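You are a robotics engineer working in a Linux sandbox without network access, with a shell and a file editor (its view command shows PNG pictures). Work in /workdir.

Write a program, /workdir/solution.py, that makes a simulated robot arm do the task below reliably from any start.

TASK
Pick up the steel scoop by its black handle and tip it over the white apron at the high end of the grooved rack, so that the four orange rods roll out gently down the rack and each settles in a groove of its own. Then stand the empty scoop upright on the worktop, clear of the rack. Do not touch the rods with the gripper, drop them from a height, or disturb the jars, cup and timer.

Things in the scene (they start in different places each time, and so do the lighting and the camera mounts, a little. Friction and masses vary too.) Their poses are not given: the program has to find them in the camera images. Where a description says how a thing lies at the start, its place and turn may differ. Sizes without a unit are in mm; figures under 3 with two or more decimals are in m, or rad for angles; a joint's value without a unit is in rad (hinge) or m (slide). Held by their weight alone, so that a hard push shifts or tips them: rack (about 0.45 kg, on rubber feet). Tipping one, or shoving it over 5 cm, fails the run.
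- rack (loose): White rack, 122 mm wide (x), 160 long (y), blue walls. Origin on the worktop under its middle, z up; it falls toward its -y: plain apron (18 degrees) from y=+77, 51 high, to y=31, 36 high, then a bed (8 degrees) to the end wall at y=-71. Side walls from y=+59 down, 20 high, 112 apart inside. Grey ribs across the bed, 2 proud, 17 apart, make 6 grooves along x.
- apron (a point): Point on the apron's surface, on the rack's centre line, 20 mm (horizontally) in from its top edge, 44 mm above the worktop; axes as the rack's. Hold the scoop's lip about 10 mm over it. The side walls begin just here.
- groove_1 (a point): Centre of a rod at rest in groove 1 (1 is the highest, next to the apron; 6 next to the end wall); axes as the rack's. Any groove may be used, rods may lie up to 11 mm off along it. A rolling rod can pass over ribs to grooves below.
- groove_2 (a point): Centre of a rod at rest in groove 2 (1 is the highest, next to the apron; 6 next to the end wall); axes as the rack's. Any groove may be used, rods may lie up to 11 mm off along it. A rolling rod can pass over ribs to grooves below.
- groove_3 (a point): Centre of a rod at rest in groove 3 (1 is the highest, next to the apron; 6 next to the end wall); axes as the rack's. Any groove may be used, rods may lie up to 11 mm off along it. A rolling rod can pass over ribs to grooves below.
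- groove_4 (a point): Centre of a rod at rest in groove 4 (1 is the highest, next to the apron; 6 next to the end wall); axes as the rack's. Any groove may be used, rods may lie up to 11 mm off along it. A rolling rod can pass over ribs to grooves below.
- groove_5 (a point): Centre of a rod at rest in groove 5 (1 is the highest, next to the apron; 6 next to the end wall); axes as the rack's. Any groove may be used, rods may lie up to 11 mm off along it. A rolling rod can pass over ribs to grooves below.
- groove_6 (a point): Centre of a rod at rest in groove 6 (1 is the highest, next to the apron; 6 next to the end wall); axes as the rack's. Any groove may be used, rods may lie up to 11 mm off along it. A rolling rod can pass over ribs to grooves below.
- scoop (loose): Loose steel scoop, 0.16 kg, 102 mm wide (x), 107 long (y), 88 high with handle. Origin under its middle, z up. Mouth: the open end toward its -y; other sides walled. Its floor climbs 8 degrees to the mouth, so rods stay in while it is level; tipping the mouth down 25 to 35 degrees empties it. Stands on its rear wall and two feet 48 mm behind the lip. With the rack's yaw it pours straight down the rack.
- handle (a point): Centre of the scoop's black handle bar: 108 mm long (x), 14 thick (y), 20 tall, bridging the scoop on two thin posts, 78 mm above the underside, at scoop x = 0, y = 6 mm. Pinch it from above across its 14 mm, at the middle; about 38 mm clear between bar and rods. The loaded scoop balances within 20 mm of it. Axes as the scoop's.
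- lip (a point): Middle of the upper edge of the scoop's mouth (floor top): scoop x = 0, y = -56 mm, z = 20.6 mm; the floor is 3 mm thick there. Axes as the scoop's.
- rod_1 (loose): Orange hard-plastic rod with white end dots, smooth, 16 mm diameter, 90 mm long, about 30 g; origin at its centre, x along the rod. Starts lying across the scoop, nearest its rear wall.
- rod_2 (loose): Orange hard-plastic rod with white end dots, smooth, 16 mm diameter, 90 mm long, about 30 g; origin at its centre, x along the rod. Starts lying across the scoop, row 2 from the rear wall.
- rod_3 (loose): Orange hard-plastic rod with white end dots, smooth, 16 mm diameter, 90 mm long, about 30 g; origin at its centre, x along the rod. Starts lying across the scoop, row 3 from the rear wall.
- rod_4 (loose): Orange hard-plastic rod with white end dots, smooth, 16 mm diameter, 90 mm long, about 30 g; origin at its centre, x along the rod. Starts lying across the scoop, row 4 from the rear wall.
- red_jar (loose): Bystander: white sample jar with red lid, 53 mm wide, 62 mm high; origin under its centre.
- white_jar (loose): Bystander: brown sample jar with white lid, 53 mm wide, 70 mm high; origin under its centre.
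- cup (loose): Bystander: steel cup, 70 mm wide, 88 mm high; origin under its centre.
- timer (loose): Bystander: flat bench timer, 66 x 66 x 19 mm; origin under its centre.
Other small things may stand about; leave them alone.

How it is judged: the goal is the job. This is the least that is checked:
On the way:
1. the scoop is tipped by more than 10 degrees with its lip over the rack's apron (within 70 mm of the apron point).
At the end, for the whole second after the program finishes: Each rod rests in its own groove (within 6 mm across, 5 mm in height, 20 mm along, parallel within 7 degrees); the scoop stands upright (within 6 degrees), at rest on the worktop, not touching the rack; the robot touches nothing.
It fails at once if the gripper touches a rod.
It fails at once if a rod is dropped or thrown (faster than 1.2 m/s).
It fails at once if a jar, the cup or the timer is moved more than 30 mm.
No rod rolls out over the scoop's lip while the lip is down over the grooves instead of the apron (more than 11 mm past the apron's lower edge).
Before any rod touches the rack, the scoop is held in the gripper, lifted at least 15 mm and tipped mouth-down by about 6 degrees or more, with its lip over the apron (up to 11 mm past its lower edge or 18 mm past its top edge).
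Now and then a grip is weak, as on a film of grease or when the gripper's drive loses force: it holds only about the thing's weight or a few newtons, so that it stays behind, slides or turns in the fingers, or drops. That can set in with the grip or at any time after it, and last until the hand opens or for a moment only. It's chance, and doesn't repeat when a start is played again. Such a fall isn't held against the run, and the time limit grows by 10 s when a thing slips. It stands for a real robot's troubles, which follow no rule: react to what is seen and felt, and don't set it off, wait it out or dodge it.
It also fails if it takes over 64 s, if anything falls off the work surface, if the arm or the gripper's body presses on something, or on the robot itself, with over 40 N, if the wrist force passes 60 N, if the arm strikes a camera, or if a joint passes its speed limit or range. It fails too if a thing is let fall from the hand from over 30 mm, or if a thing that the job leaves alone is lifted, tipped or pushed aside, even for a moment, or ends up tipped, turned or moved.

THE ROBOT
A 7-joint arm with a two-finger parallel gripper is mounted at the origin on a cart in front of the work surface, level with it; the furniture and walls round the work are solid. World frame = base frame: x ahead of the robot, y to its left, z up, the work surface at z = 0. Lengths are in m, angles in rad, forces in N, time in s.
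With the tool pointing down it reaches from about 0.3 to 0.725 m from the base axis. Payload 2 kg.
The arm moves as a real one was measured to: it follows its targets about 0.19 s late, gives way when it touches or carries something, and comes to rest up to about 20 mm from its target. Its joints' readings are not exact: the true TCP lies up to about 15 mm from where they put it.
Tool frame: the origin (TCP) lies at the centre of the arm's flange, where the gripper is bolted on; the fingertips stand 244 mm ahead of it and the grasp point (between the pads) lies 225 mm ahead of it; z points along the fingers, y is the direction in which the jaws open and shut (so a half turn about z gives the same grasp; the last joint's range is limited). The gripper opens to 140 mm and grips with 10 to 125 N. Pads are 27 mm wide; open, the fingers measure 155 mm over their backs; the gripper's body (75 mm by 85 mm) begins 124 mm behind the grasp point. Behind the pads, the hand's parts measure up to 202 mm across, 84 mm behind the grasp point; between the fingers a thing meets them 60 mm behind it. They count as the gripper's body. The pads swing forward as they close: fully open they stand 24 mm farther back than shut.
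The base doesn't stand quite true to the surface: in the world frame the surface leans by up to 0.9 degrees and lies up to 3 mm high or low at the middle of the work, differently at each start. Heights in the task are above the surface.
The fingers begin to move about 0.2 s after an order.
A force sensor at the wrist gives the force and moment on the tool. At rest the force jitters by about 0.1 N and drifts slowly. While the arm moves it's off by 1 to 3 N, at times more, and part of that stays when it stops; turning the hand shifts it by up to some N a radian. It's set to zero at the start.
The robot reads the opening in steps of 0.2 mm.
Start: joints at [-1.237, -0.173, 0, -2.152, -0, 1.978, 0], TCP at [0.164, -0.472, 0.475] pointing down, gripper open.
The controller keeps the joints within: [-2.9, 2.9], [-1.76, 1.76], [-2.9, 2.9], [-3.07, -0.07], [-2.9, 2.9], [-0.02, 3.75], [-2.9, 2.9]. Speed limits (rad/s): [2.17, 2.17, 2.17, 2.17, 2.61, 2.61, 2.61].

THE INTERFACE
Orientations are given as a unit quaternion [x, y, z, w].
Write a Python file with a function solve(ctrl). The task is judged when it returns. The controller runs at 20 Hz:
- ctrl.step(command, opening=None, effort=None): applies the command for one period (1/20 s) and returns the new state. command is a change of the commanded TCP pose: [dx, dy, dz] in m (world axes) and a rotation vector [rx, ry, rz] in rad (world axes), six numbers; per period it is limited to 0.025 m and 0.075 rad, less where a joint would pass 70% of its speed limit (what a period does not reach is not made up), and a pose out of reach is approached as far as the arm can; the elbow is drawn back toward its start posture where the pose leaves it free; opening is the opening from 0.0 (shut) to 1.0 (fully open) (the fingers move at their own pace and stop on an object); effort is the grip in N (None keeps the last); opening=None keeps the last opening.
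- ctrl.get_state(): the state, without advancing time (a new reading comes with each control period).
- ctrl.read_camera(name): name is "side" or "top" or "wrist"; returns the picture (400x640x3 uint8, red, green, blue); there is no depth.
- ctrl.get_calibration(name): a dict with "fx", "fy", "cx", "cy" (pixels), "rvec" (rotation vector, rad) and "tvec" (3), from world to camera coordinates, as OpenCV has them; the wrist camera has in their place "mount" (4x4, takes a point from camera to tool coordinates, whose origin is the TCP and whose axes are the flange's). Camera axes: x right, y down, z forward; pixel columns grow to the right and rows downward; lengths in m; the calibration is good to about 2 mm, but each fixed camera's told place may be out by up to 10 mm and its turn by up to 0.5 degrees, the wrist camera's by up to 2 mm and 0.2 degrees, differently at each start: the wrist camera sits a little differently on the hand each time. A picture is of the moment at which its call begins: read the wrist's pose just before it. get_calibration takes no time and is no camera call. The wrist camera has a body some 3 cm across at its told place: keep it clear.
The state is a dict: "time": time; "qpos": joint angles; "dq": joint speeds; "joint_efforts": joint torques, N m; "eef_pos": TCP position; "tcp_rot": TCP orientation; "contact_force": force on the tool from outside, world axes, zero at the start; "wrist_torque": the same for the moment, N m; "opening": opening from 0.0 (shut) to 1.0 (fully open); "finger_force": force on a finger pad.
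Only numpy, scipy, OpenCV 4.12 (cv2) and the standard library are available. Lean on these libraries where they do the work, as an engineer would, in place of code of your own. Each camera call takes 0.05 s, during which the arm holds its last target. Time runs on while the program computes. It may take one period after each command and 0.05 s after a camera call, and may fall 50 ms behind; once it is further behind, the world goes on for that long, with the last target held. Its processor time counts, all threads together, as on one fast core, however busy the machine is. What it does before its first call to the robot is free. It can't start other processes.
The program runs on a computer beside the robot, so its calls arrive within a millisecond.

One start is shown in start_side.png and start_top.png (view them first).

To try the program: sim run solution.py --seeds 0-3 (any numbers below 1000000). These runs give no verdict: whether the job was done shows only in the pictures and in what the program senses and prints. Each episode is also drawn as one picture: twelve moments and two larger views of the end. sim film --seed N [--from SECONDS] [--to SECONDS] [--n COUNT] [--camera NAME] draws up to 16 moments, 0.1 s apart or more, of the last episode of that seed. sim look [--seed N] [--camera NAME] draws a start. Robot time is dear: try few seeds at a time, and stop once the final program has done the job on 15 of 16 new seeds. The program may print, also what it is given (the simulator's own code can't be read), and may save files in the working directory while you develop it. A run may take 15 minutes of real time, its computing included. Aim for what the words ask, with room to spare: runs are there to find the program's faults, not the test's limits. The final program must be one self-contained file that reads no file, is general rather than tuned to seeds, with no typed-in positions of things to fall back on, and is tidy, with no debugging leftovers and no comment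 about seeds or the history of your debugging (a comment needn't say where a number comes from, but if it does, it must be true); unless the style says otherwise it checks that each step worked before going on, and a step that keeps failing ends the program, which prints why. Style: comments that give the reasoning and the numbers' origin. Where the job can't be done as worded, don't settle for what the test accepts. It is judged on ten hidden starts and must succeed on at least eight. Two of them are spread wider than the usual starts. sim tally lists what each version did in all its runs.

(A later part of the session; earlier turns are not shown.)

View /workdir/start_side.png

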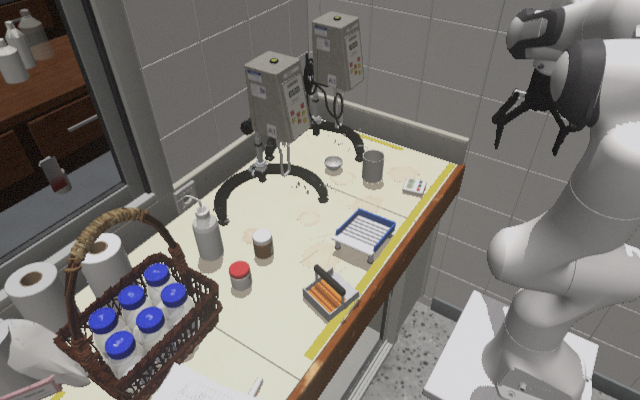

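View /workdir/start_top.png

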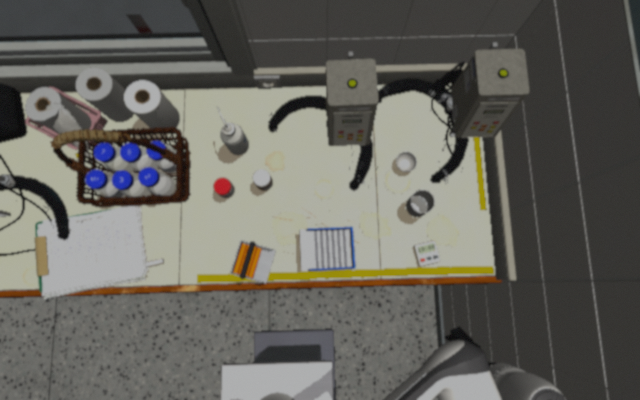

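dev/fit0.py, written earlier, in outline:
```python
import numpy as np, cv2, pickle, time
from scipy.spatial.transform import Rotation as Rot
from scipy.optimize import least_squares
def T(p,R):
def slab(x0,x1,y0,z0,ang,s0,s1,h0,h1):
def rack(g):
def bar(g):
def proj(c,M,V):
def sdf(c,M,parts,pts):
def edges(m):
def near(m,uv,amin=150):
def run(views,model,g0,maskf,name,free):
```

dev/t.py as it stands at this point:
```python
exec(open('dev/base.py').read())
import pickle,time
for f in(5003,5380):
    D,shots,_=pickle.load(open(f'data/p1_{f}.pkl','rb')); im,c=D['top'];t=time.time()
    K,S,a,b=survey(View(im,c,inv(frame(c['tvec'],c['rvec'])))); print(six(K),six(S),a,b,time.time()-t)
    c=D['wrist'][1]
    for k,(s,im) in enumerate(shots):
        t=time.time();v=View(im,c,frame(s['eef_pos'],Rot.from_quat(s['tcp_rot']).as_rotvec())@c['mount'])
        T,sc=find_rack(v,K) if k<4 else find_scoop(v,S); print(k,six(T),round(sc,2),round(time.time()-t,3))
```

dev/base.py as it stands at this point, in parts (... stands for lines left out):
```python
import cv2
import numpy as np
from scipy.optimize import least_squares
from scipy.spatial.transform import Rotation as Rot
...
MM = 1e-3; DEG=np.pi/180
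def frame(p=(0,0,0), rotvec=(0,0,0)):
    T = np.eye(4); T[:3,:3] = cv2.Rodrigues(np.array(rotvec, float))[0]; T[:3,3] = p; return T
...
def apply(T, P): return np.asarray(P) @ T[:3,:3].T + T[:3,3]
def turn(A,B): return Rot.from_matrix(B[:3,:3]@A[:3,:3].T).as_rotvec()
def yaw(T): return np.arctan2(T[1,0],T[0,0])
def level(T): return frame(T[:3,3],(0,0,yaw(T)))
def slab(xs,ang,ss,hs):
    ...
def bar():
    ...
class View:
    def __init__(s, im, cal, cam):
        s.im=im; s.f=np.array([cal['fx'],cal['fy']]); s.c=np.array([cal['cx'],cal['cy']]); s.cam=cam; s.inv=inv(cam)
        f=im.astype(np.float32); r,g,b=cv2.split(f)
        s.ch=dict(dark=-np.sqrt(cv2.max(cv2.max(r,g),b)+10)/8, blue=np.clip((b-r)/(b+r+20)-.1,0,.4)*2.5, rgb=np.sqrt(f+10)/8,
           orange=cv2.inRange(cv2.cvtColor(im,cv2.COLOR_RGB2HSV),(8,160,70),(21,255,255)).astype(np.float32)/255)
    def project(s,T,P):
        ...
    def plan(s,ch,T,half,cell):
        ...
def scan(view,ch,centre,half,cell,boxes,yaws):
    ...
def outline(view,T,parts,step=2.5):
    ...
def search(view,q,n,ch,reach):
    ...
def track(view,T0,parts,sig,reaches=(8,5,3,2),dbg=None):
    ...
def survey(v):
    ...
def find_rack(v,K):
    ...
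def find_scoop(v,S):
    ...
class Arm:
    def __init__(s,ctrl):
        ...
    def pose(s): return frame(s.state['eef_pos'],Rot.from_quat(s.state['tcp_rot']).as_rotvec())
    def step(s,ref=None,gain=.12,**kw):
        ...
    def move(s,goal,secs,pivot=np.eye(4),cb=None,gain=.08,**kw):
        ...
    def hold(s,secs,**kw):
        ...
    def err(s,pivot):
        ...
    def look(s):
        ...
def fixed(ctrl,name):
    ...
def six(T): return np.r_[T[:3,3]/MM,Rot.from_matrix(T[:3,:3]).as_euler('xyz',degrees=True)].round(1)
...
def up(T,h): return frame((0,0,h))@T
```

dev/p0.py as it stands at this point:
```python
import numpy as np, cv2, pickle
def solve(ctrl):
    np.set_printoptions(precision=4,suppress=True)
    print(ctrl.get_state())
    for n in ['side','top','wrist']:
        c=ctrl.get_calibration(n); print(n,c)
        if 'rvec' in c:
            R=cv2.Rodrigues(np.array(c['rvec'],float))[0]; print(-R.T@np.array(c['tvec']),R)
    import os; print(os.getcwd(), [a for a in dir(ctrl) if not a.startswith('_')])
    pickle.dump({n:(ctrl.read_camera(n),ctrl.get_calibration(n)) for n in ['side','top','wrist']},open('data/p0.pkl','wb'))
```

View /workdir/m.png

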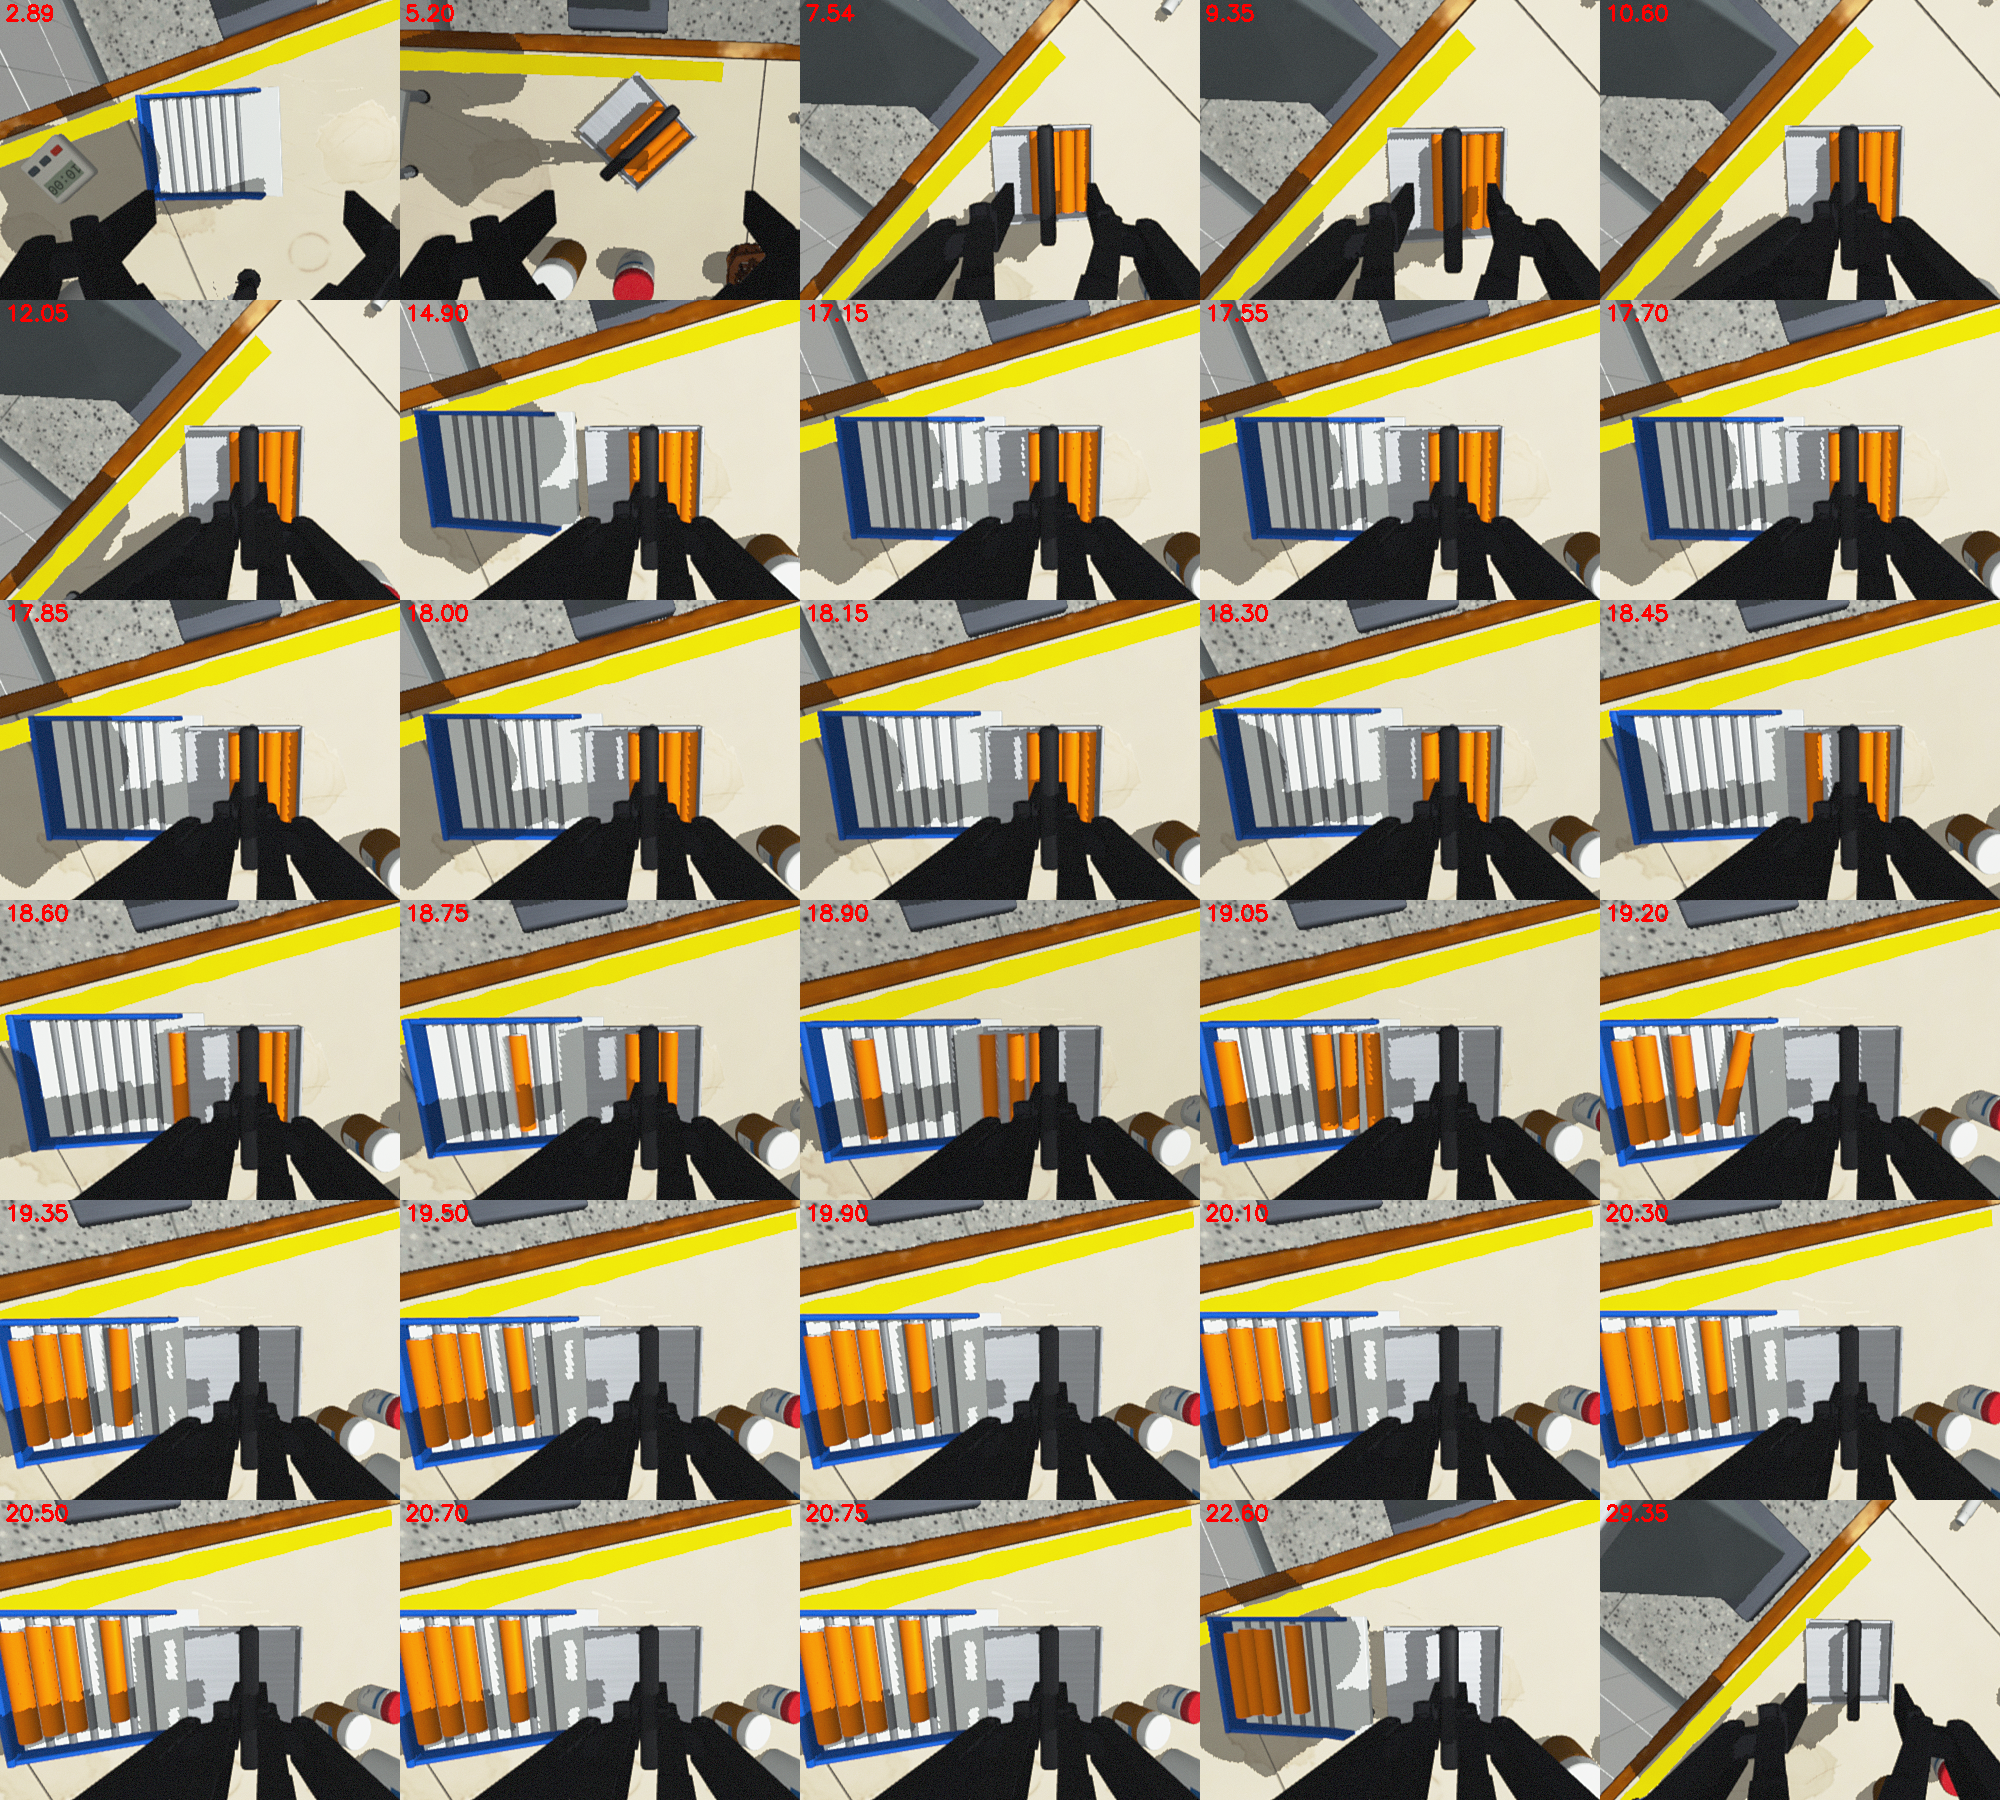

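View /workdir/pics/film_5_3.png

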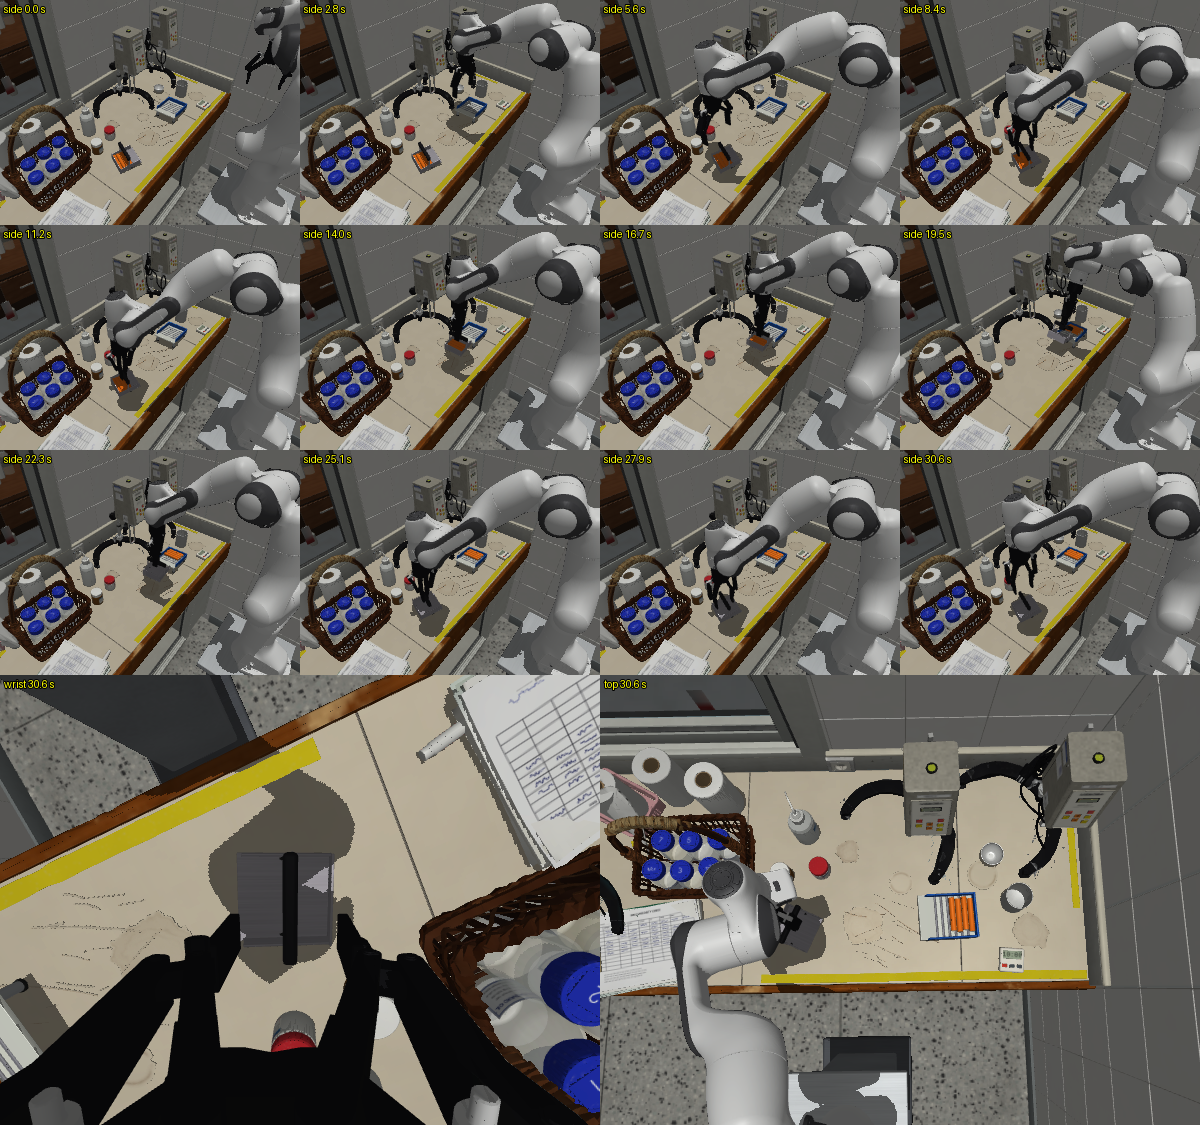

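```bash
cd /workdir; cat > dev/z.py <<'E'
import pickle,cv2,numpy as np
def crop(f,t,x,y,w=240,h=180):
    cal,log,shots=pickle.load(open(f'data/{f}.pkl','rb')); s=min(shots[1:],key=lambda s:abs(s[1]['time']-t))
    return cv2.resize(s[2][y:y+h,x:x+w,::-1],None,fx=4,fy=4,interpolation=cv2.INTER_CUBIC)
a,b='n1_31855','n1_47397'
cv2.imwrite('m.png',np.vstack([np.hstack([crop(a,12,190,130),crop(b,12,190,130)]),np.hstack([crop(a,20,190,130),crop(b,20,190,130)]),np.hstack([crop(a,18.15,50,120),crop(b,15,50,120)])]))
E
python3 dev/z.py
```

View /workdir/m.png

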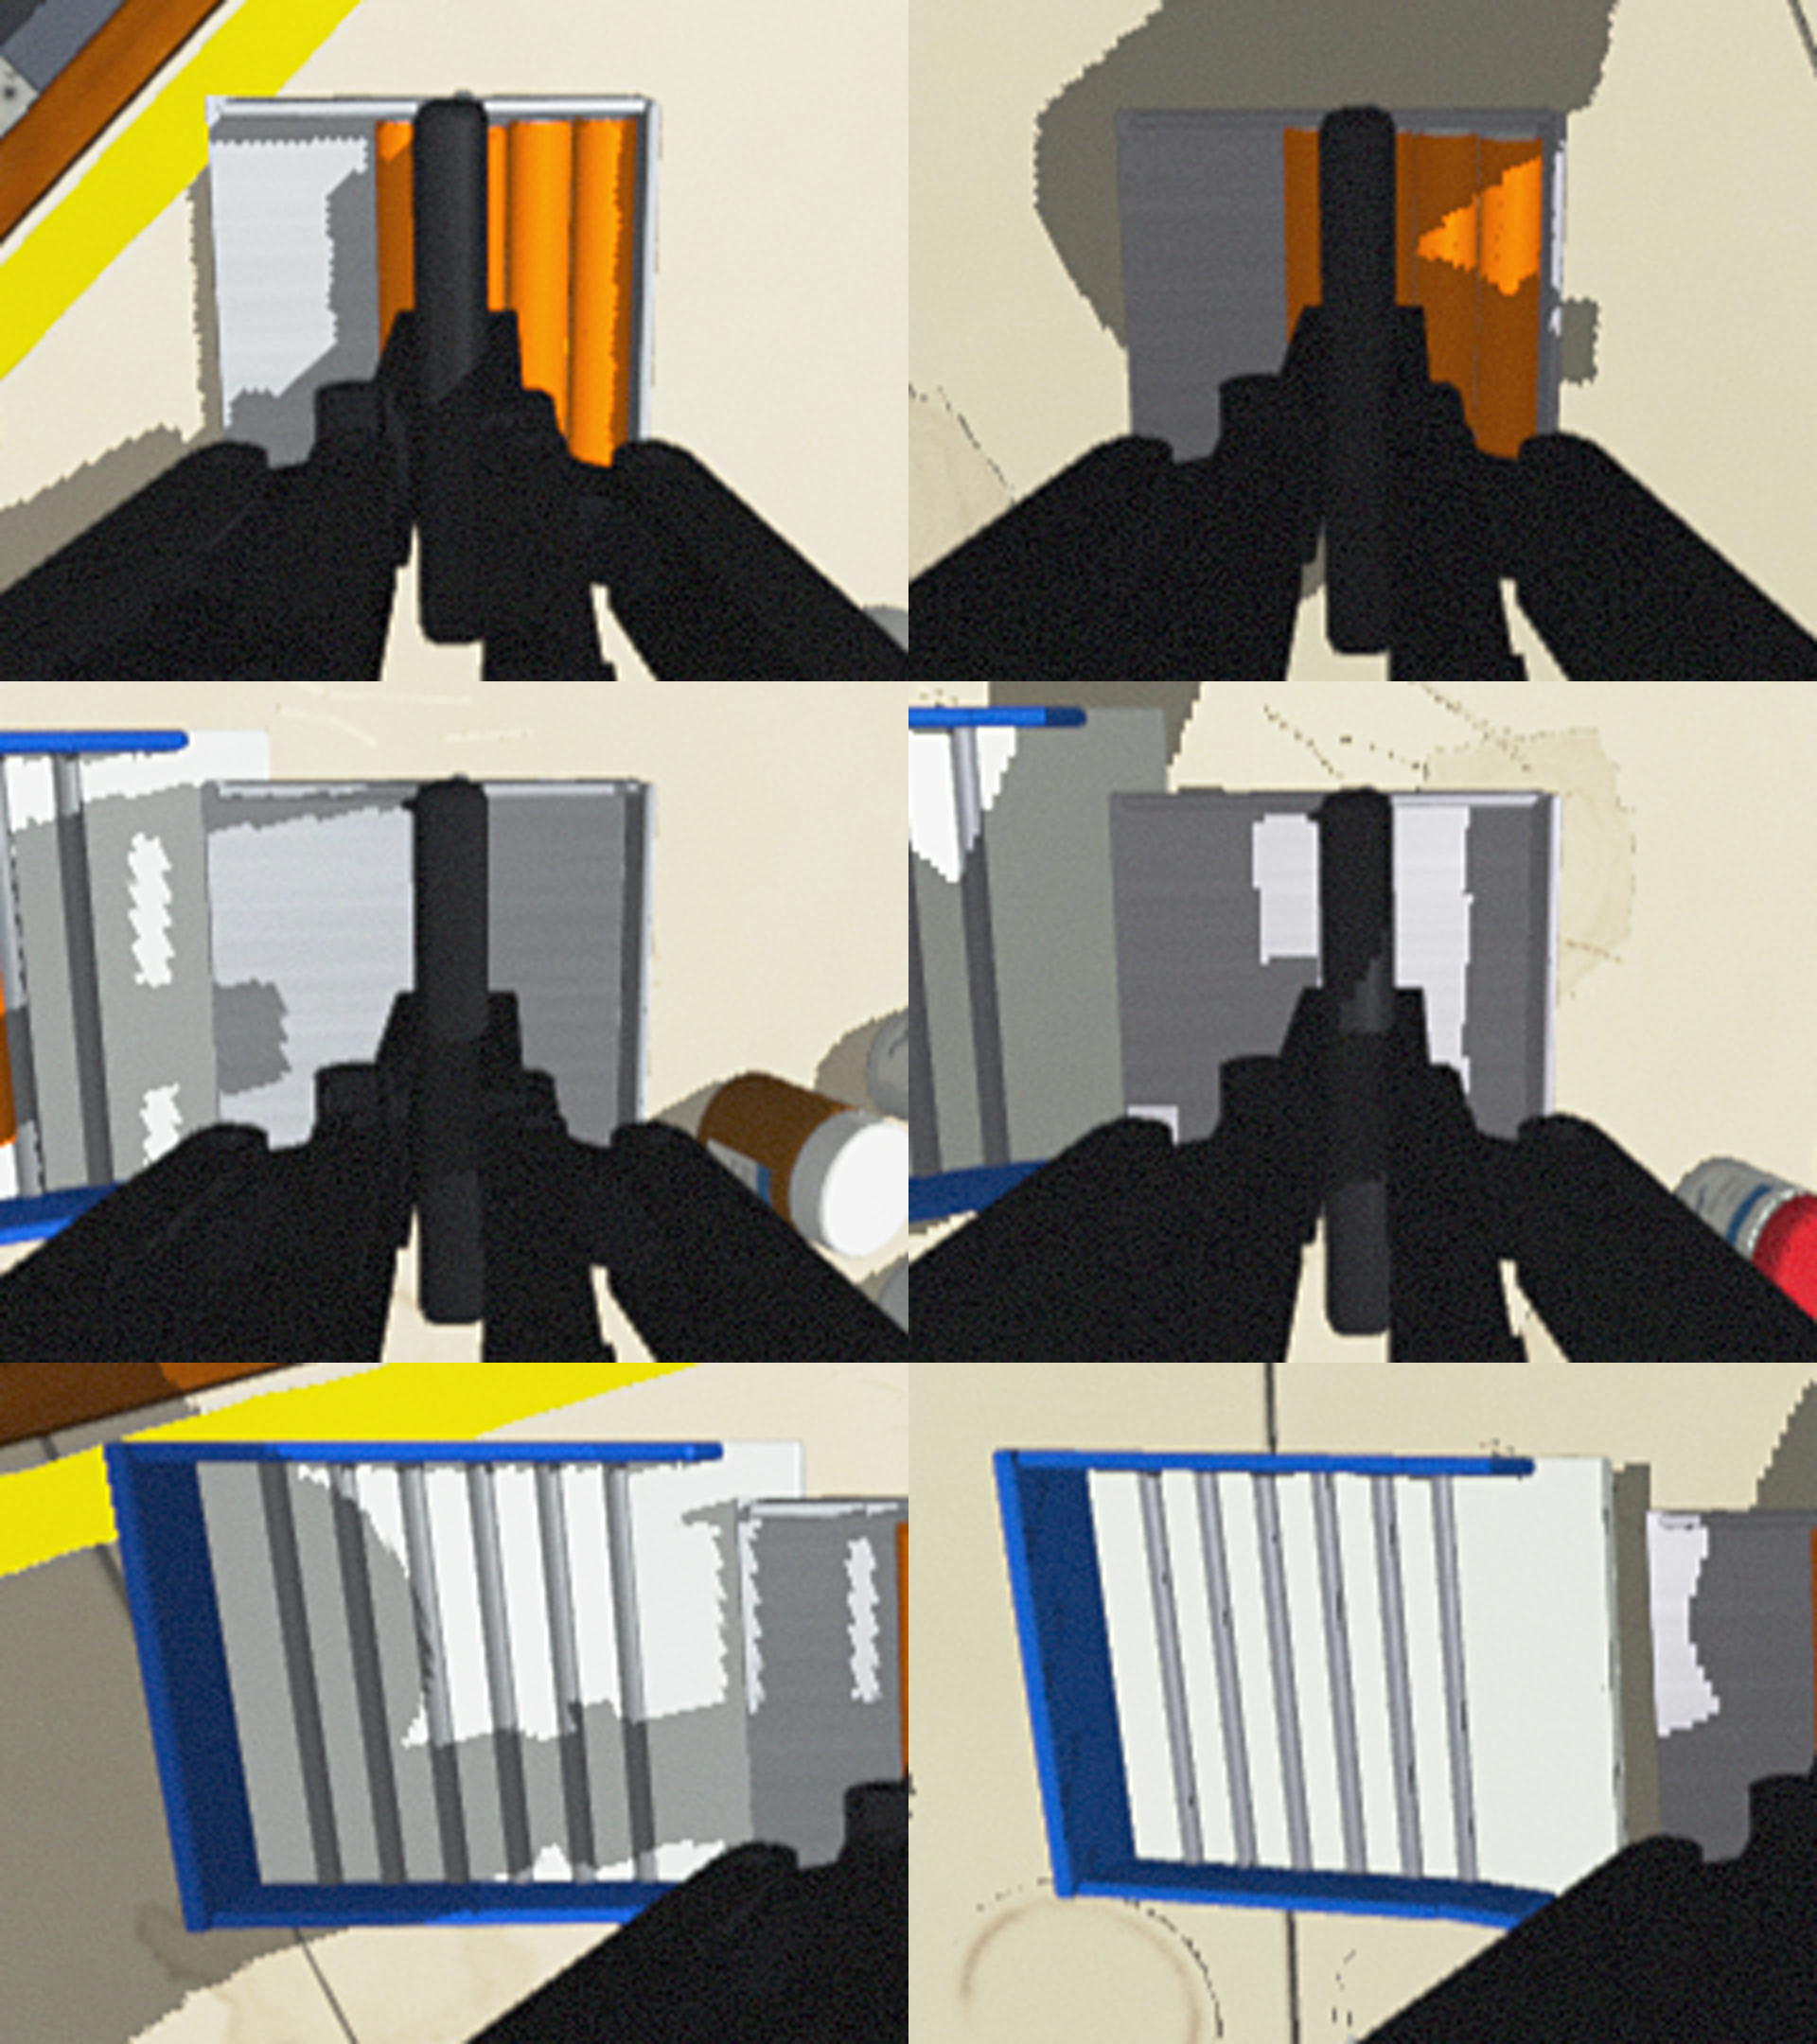

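```bash
cd /workdir; python3 - <<'E'
s=open('dev/base.py').read()
s=s.replace("rgb=np.sqrt(f+10)/8,","steel=cv2.GaussianBlur(np.clip((b-g)/(b+g+10),-.07,.05),(0,0),.8)*6,")
open('dev/base.py','w').write(s)
E
cat > dev/geo.py <<'E'
exec(open('dev/base.py').read())
import pickle,sys
sys.path.insert(0,'dev')
from fit0 import sdf
np.set_printoptions(precision=2,suppress=True,linewidth=170)
def P(s): return frame(s['eef_pos'],Rot.from_quat(s['tcp_rot']).as_rotvec())
def v1(f,k):
    D,shots,_=pickle.load(open(f'data/p1_{f}.pkl','rb')); c=D['wrist'][1]; s,im=shots[k]; return View(im,c,P(s)@c['mount'])
def v2(f,t):
    cal,log,shots=pickle.load(open(f'data/{f}.pkl','rb')); _,s,im=min(shots[1:],key=lambda s:abs(s[1]['time']-t)); c=cal['wrist']; return View(im,c,P(s)@c['mount'])
def F(x,y,z,a): return frame(np.array([x,y,z])*MM,(0,0,a*DEG))
def run(Vs,model,g,sig,name,reaches):
    g=np.array(g,float)
    for it in range(4):
        E=[]
        for v in Vs:
            d=[]; v[1],sc=track(v[0],level(v[1]),model(g),np.array(sig),dbg=d,reaches=reaches); E.append(d)
            if it==3: print(six(v[1]),round(sc,2))
        def res(z):
            M=model(z[:len(g)]); X=z[len(g):].reshape(-1,6); out=[]
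            for (v,T),d,x in zip(Vs,E,X):
                T2=level(T)@frame(x[:3]*MM,np.radians(x[3:])); A=(dict(fx=v.f[0],cx=v.c[0],cy=v.c[1]),v.inv@T2); q=d[1][d[3]]
                r=np.array([sdf(*A,[p for p,c in M if c==ch],q) for ch in sorted({c for _,c in M})]); r=r[abs(r).argmin(0),np.arange(len(q))]
                out+=[r,x*[.1,.1,.1,1,1,.1]]
            return np.concatenate(out+[(z[:len(g)]-g)*.3])
        r=least_squares(res,np.r_[g,np.zeros(6*len(Vs))],loss='soft_l1',f_scale=.5,max_nfev=10); g=r.x[:len(g)]; print(g,np.median(abs(r.fun)))
    out=[]
    for (v,T),d in zip(Vs,E):
        o=np.clip(d[1].mean(0).astype(int)-100,0,[440,200]); I=cv2.resize(v.im[o[1]:o[1]+200,o[0]:o[0]+200,::-1],None,fx=2.5,fy=2.5,interpolation=cv2.INTER_CUBIC)
        for V,_ in model(g): cv2.polylines(I,[cv2.convexHull(((v.project(T,V)-o+.5)*2.5-.5).round().astype(np.int32))],True,(0,0,255))
        for q,k in zip(d[1],d[3]): cv2.circle(I,tuple(((q-o+.5)*2.5-.5).round().astype(int).tolist()),1,(0,255,0) if k else (255,0,255),-1)
        out.append(I)
    out+=[out[0]*0]*(-len(out)%4)
    cv2.imwrite(name+'.png',np.vstack([np.hstack(out[k:k+4]) for k in range(0,len(out),4)]))
a,b='n1_31855','n1_47397'
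def rack(g):
    H,sa,so,He,e=g
    return [(slab(xs,*a,(0,H)),'blue') for xs in((56+e,61-e),(-56-e,-61+e)) for a in((8,(-so,2)),(18,(0,sa)))]+[(slab((-61+e,61-e),8,(-so,-103-e),(0,He)),'blue')]
def scoop(g):
    H,Hr,yf,yr,w=g
    return BAR+[(np.array([[x,y,z] for x in(w,-w) for y,z in[(-56,17.6),(-56,20.6),(yf,H),(yr,Hr),(51,0)]])*MM,'steel')]
if __name__=='__main__':
  run([[v1(5003,k),F(482,-227,5,-17.5)] for k in(0,2,3)]+[[v1(5380,k),F(563,-288,5,2)] for k in(0,2,3)]+[[v2(a,t),F(482,-228,5,-17.5)] for t in(3,15,18.3)]+[[v2(b,t),F(563,-288,5,2)] for t in(3,15,18.1)],rack,[15,28,108,20,.3],[30,30,30,2,2,20],'rack',(8,5,3,2))
  run([[v1(5003,6),F(490.8,126.3,7,-46)],[v1(5003,8),F(488.6,130,5.3,-46)],[v1(5380,6),F(544,134.7,4.5,-25)],[v1(5380,8),F(543.3,137.2,4.8,-24.5)]]+[[v2(a,t),F(*p)] for t,p in((5.2,(491.8,124.8,5.4,-46)),(7.5,(489.8,122.9,7.7,-46)),(9.3,(489.3,124,7.9,-45.8)),(10.6,(489.3,124,7.9,-45.8)))]+[[v2(b,t),F(*p)] for t,p in((5.2,(544.8,133.1,4.5,-25)),(7.5,(543.7,133.6,6.2,-25)),(9.3,(543,134.7,6.4,-25)),(10.6,(543,134.7,6.4,-25)))],scoop,[38,28,-53,52,51],[30,30,30,3,3,20],'bar',(5,3,2))
E
python3 dev/geo.py
```

View /workdir/bar.png

```text
[ 16.27  28.   107.86  21.01   0.59] 0.1733388357617187
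[ 16.41  28.01 107.81  21.12   0.61] 0.15358968351227986
[ 16.41  28.02 107.81  21.09   0.61] 0.1585694176786845
[ 481.9 -230.7    5.1   -0.2   -1.1  -17.5] 0.99
[ 482.9 -226.5    6.2   -0.    -1.   -17.5] 1.0
[ 480.2 -223.8    6.6   -0.4   -0.9  -17.3] 0.99
[ 563.9 -290.5    4.8   -0.4   -2.2    2.1] 0.99
[ 563.9 -287.4    6.5   -1.6   -1.5    2.4] 0.99
[ 562.7 -285.6    6.9   -1.6   -1.5    2.3] 0.99
[ 482.2 -229.6    5.9   -0.6   -1.1  -17.5] 0.98
[ 483.4 -225.7    6.4   -0.    -1.3  -17.3] 0.99
[ 481.7 -226.8    6.3    0.4   -0.8  -17.3] 0.94
[ 563.4 -289.1    6.3   -1.5   -1.     2.1] 1.0
[ 564.6 -285.3    8.7   -1.    -1.9    2.5] 0.98
[ 561.9 -287.7    7.5   -1.4   -1.1    2.3] 0.92
[ 16.43  28.01 107.83  21.08   0.62] 0.15817996055693584
[ 39.53  28.34 -51.6   52.2   51.12] 0.1373611131357535
[ 40.93  29.24 -50.8   51.98  51.08] 0.14397000905355384
[ 42.98  30.41 -49.41  51.78  50.8 ] 0.13510861416747844
[492.4 126.5   6.9   0.9  -0.8 -45.9] 0.97
[490.2 129.8   8.5   1.2  -0.8 -46. ] 0.95
[546.6 134.3   4.1   0.5  -1.9 -25. ] 0.98
[545.8 136.8   6.3   0.8  -2.  -25. ] 0.88
[492.9 125.    7.7   0.8  -0.7 -46. ] 0.98
[491.7 122.3   5.4   0.8  -1.  -45.8] 0.91
[491.6 123.9   6.4   1.1  -1.1 -45.8] 0.87
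[491.6 123.4   6.6   1.1  -1.2 -45.9] 0.7
[547.4 132.4   4.1   0.3  -2.  -25. ] 0.98
[546.3 133.    4.3   0.5  -1.9 -24.9] 0.89
[545.9 134.2   4.5   0.6  -2.  -24.8] 0.88
[545.4 133.2   4.2   0.9  -1.9 -25.1] 0.68
[ 44.01  30.97 -48.5   51.65  50.65] 0.13149348663250748
```

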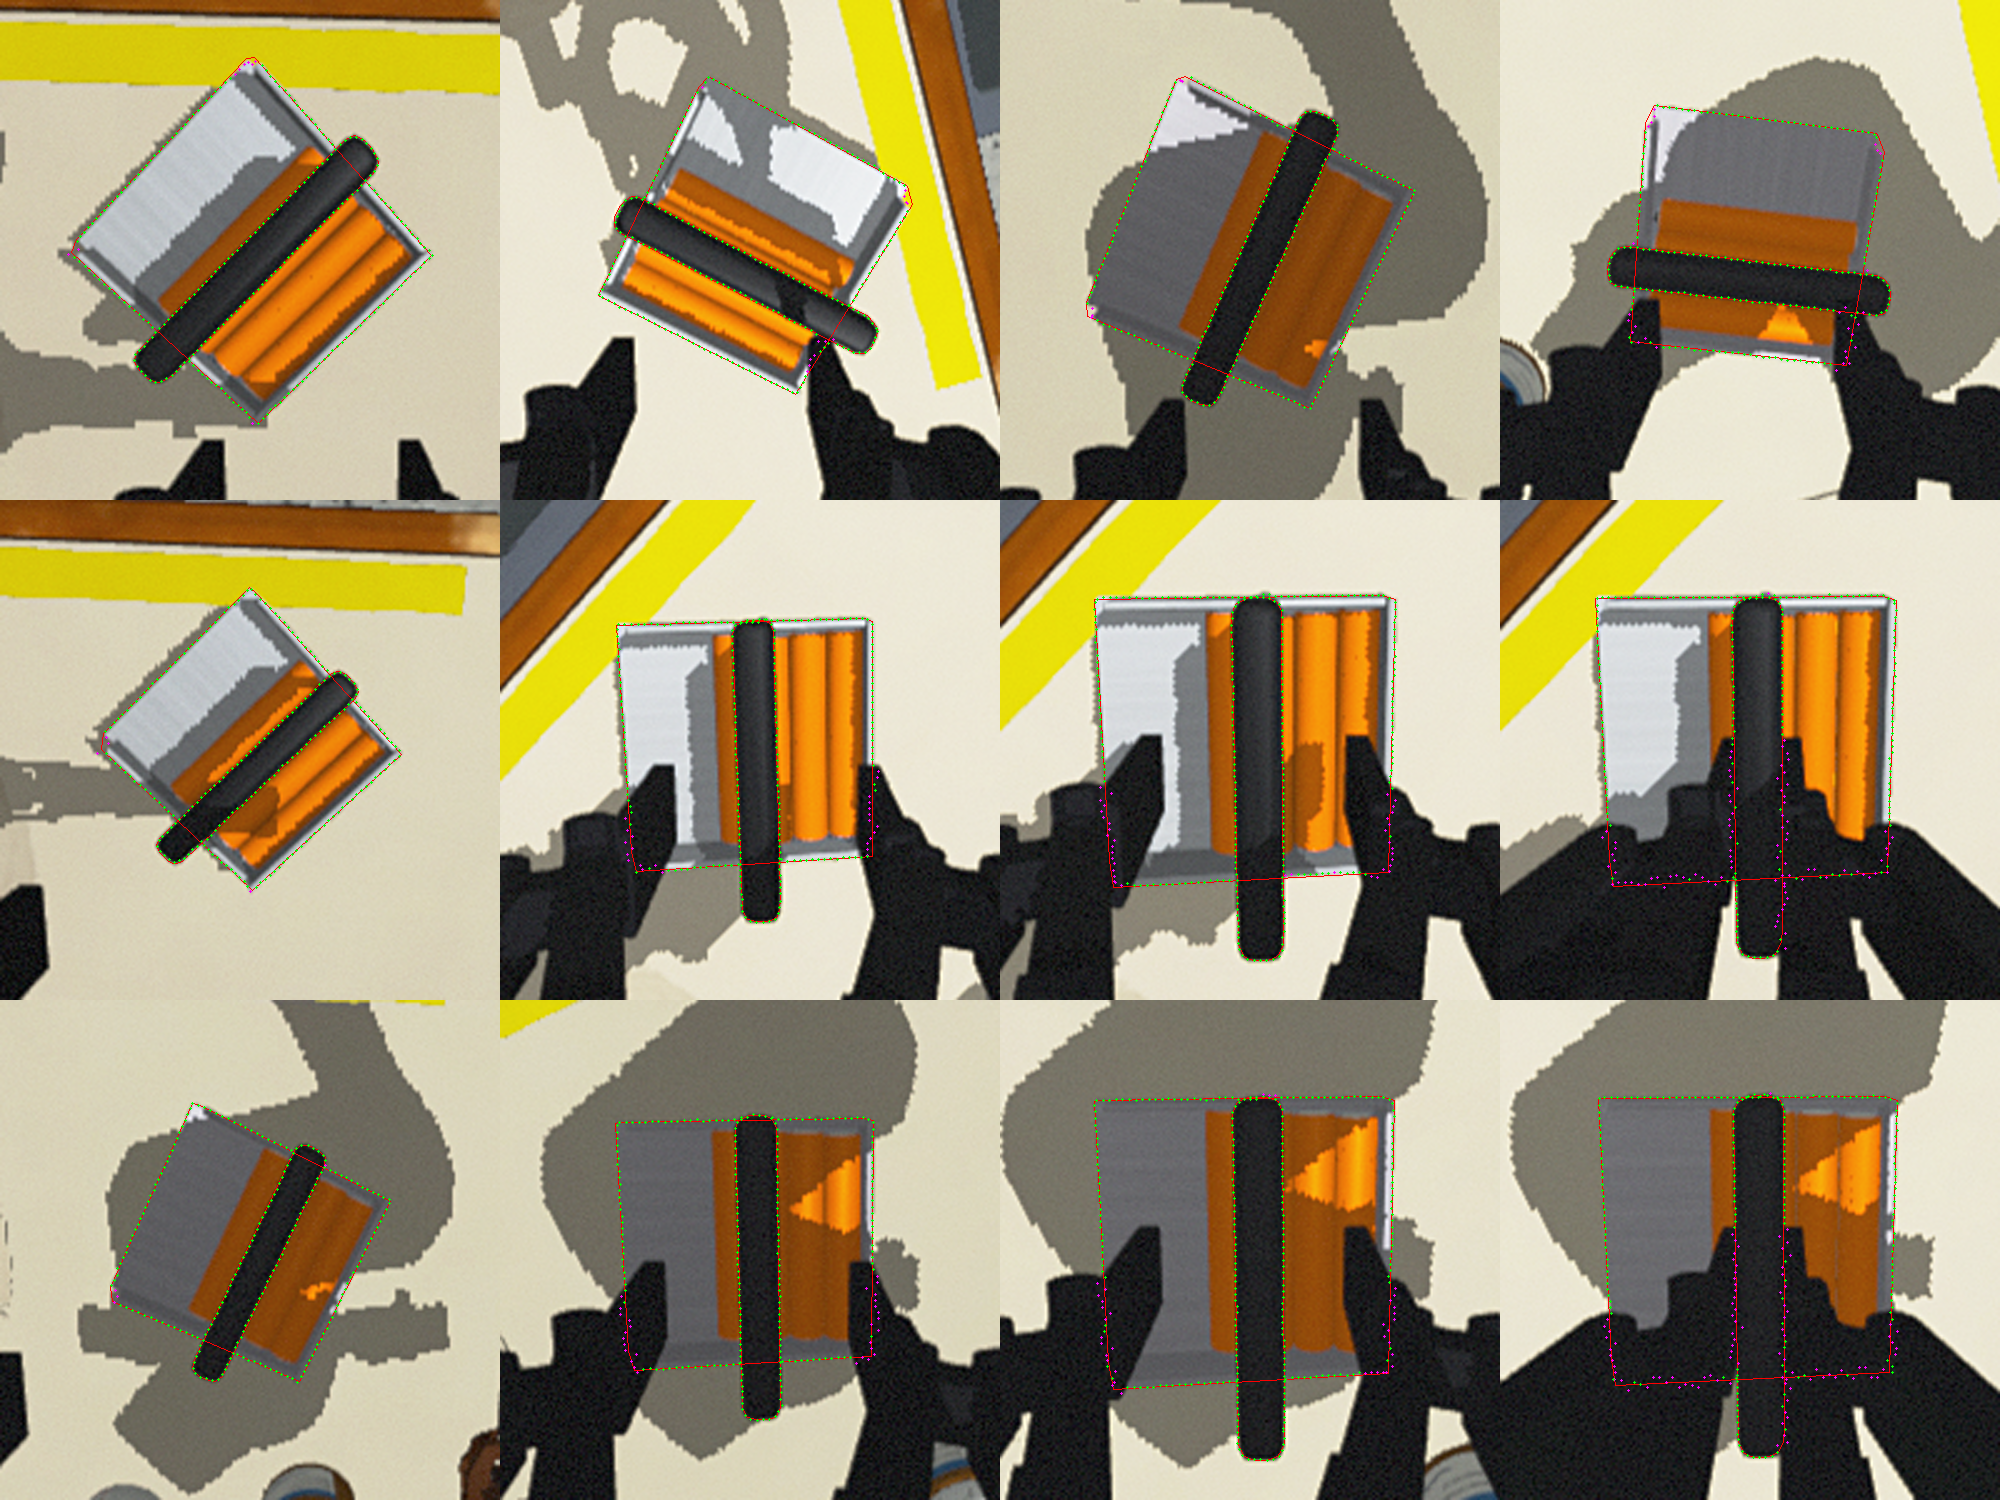

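```bash
cd /workdir; for s in $(seq 10 39); do sim look --seed $s --camera top; done | awk '{print $2}' > l.txt; python3 -c "
import cv2,numpy as np
I=[cv2.resize(cv2.imread(f.strip())[100:310,170:490],None,fx=1.25,fy=1.25) for f in open('l.txt')]
for k,i in enumerate(I): cv2.putText(i,str(k+10),(5,20),0,.7,(0,0,255),2)
cv2.imwrite('m.png',np.vstack([np.hstack(I[k:k+5]) for k in range(0,30,5)]))
exec(open('dev/base.py').read())
import pickle
D=pickle.load(open('data/p0.pkl','rb'))
Ps=[]
for n in('top','side'):
    c=D[n][1]; Ps.append(np.array([[c['fx'],0,c['cx']],[0,c['fy'],c['cy']],[0,0,1]])@frame(c['tvec'],c['rvec'])[:3])
X=cv2.triangulatePoints(Ps[0],Ps[1],np.array([[352.,75]]).T,np.array([[266.,62]]).T); X=(X[:3]/X[3]).ravel(); print(X)
c=D['top'][1];C=inv(frame(c['tvec'],c['rvec']))
for uv in [(329,95),(377,95)]:
  d=C[:3,:3]@[(uv[0]-c['cx'])/c['fx'],(uv[1]-c['cy'])/c['fx'],1]; print(C[:3,3]+d*(X[2]-C[2,3])/d[2])
"
```

View /workdir/m.png

```text
[ 0.7960348  -0.20593383  0.44188694]
[ 0.75353435 -0.15451526  0.44188694]
[ 0.75167522 -0.25735348  0.44188694]
```

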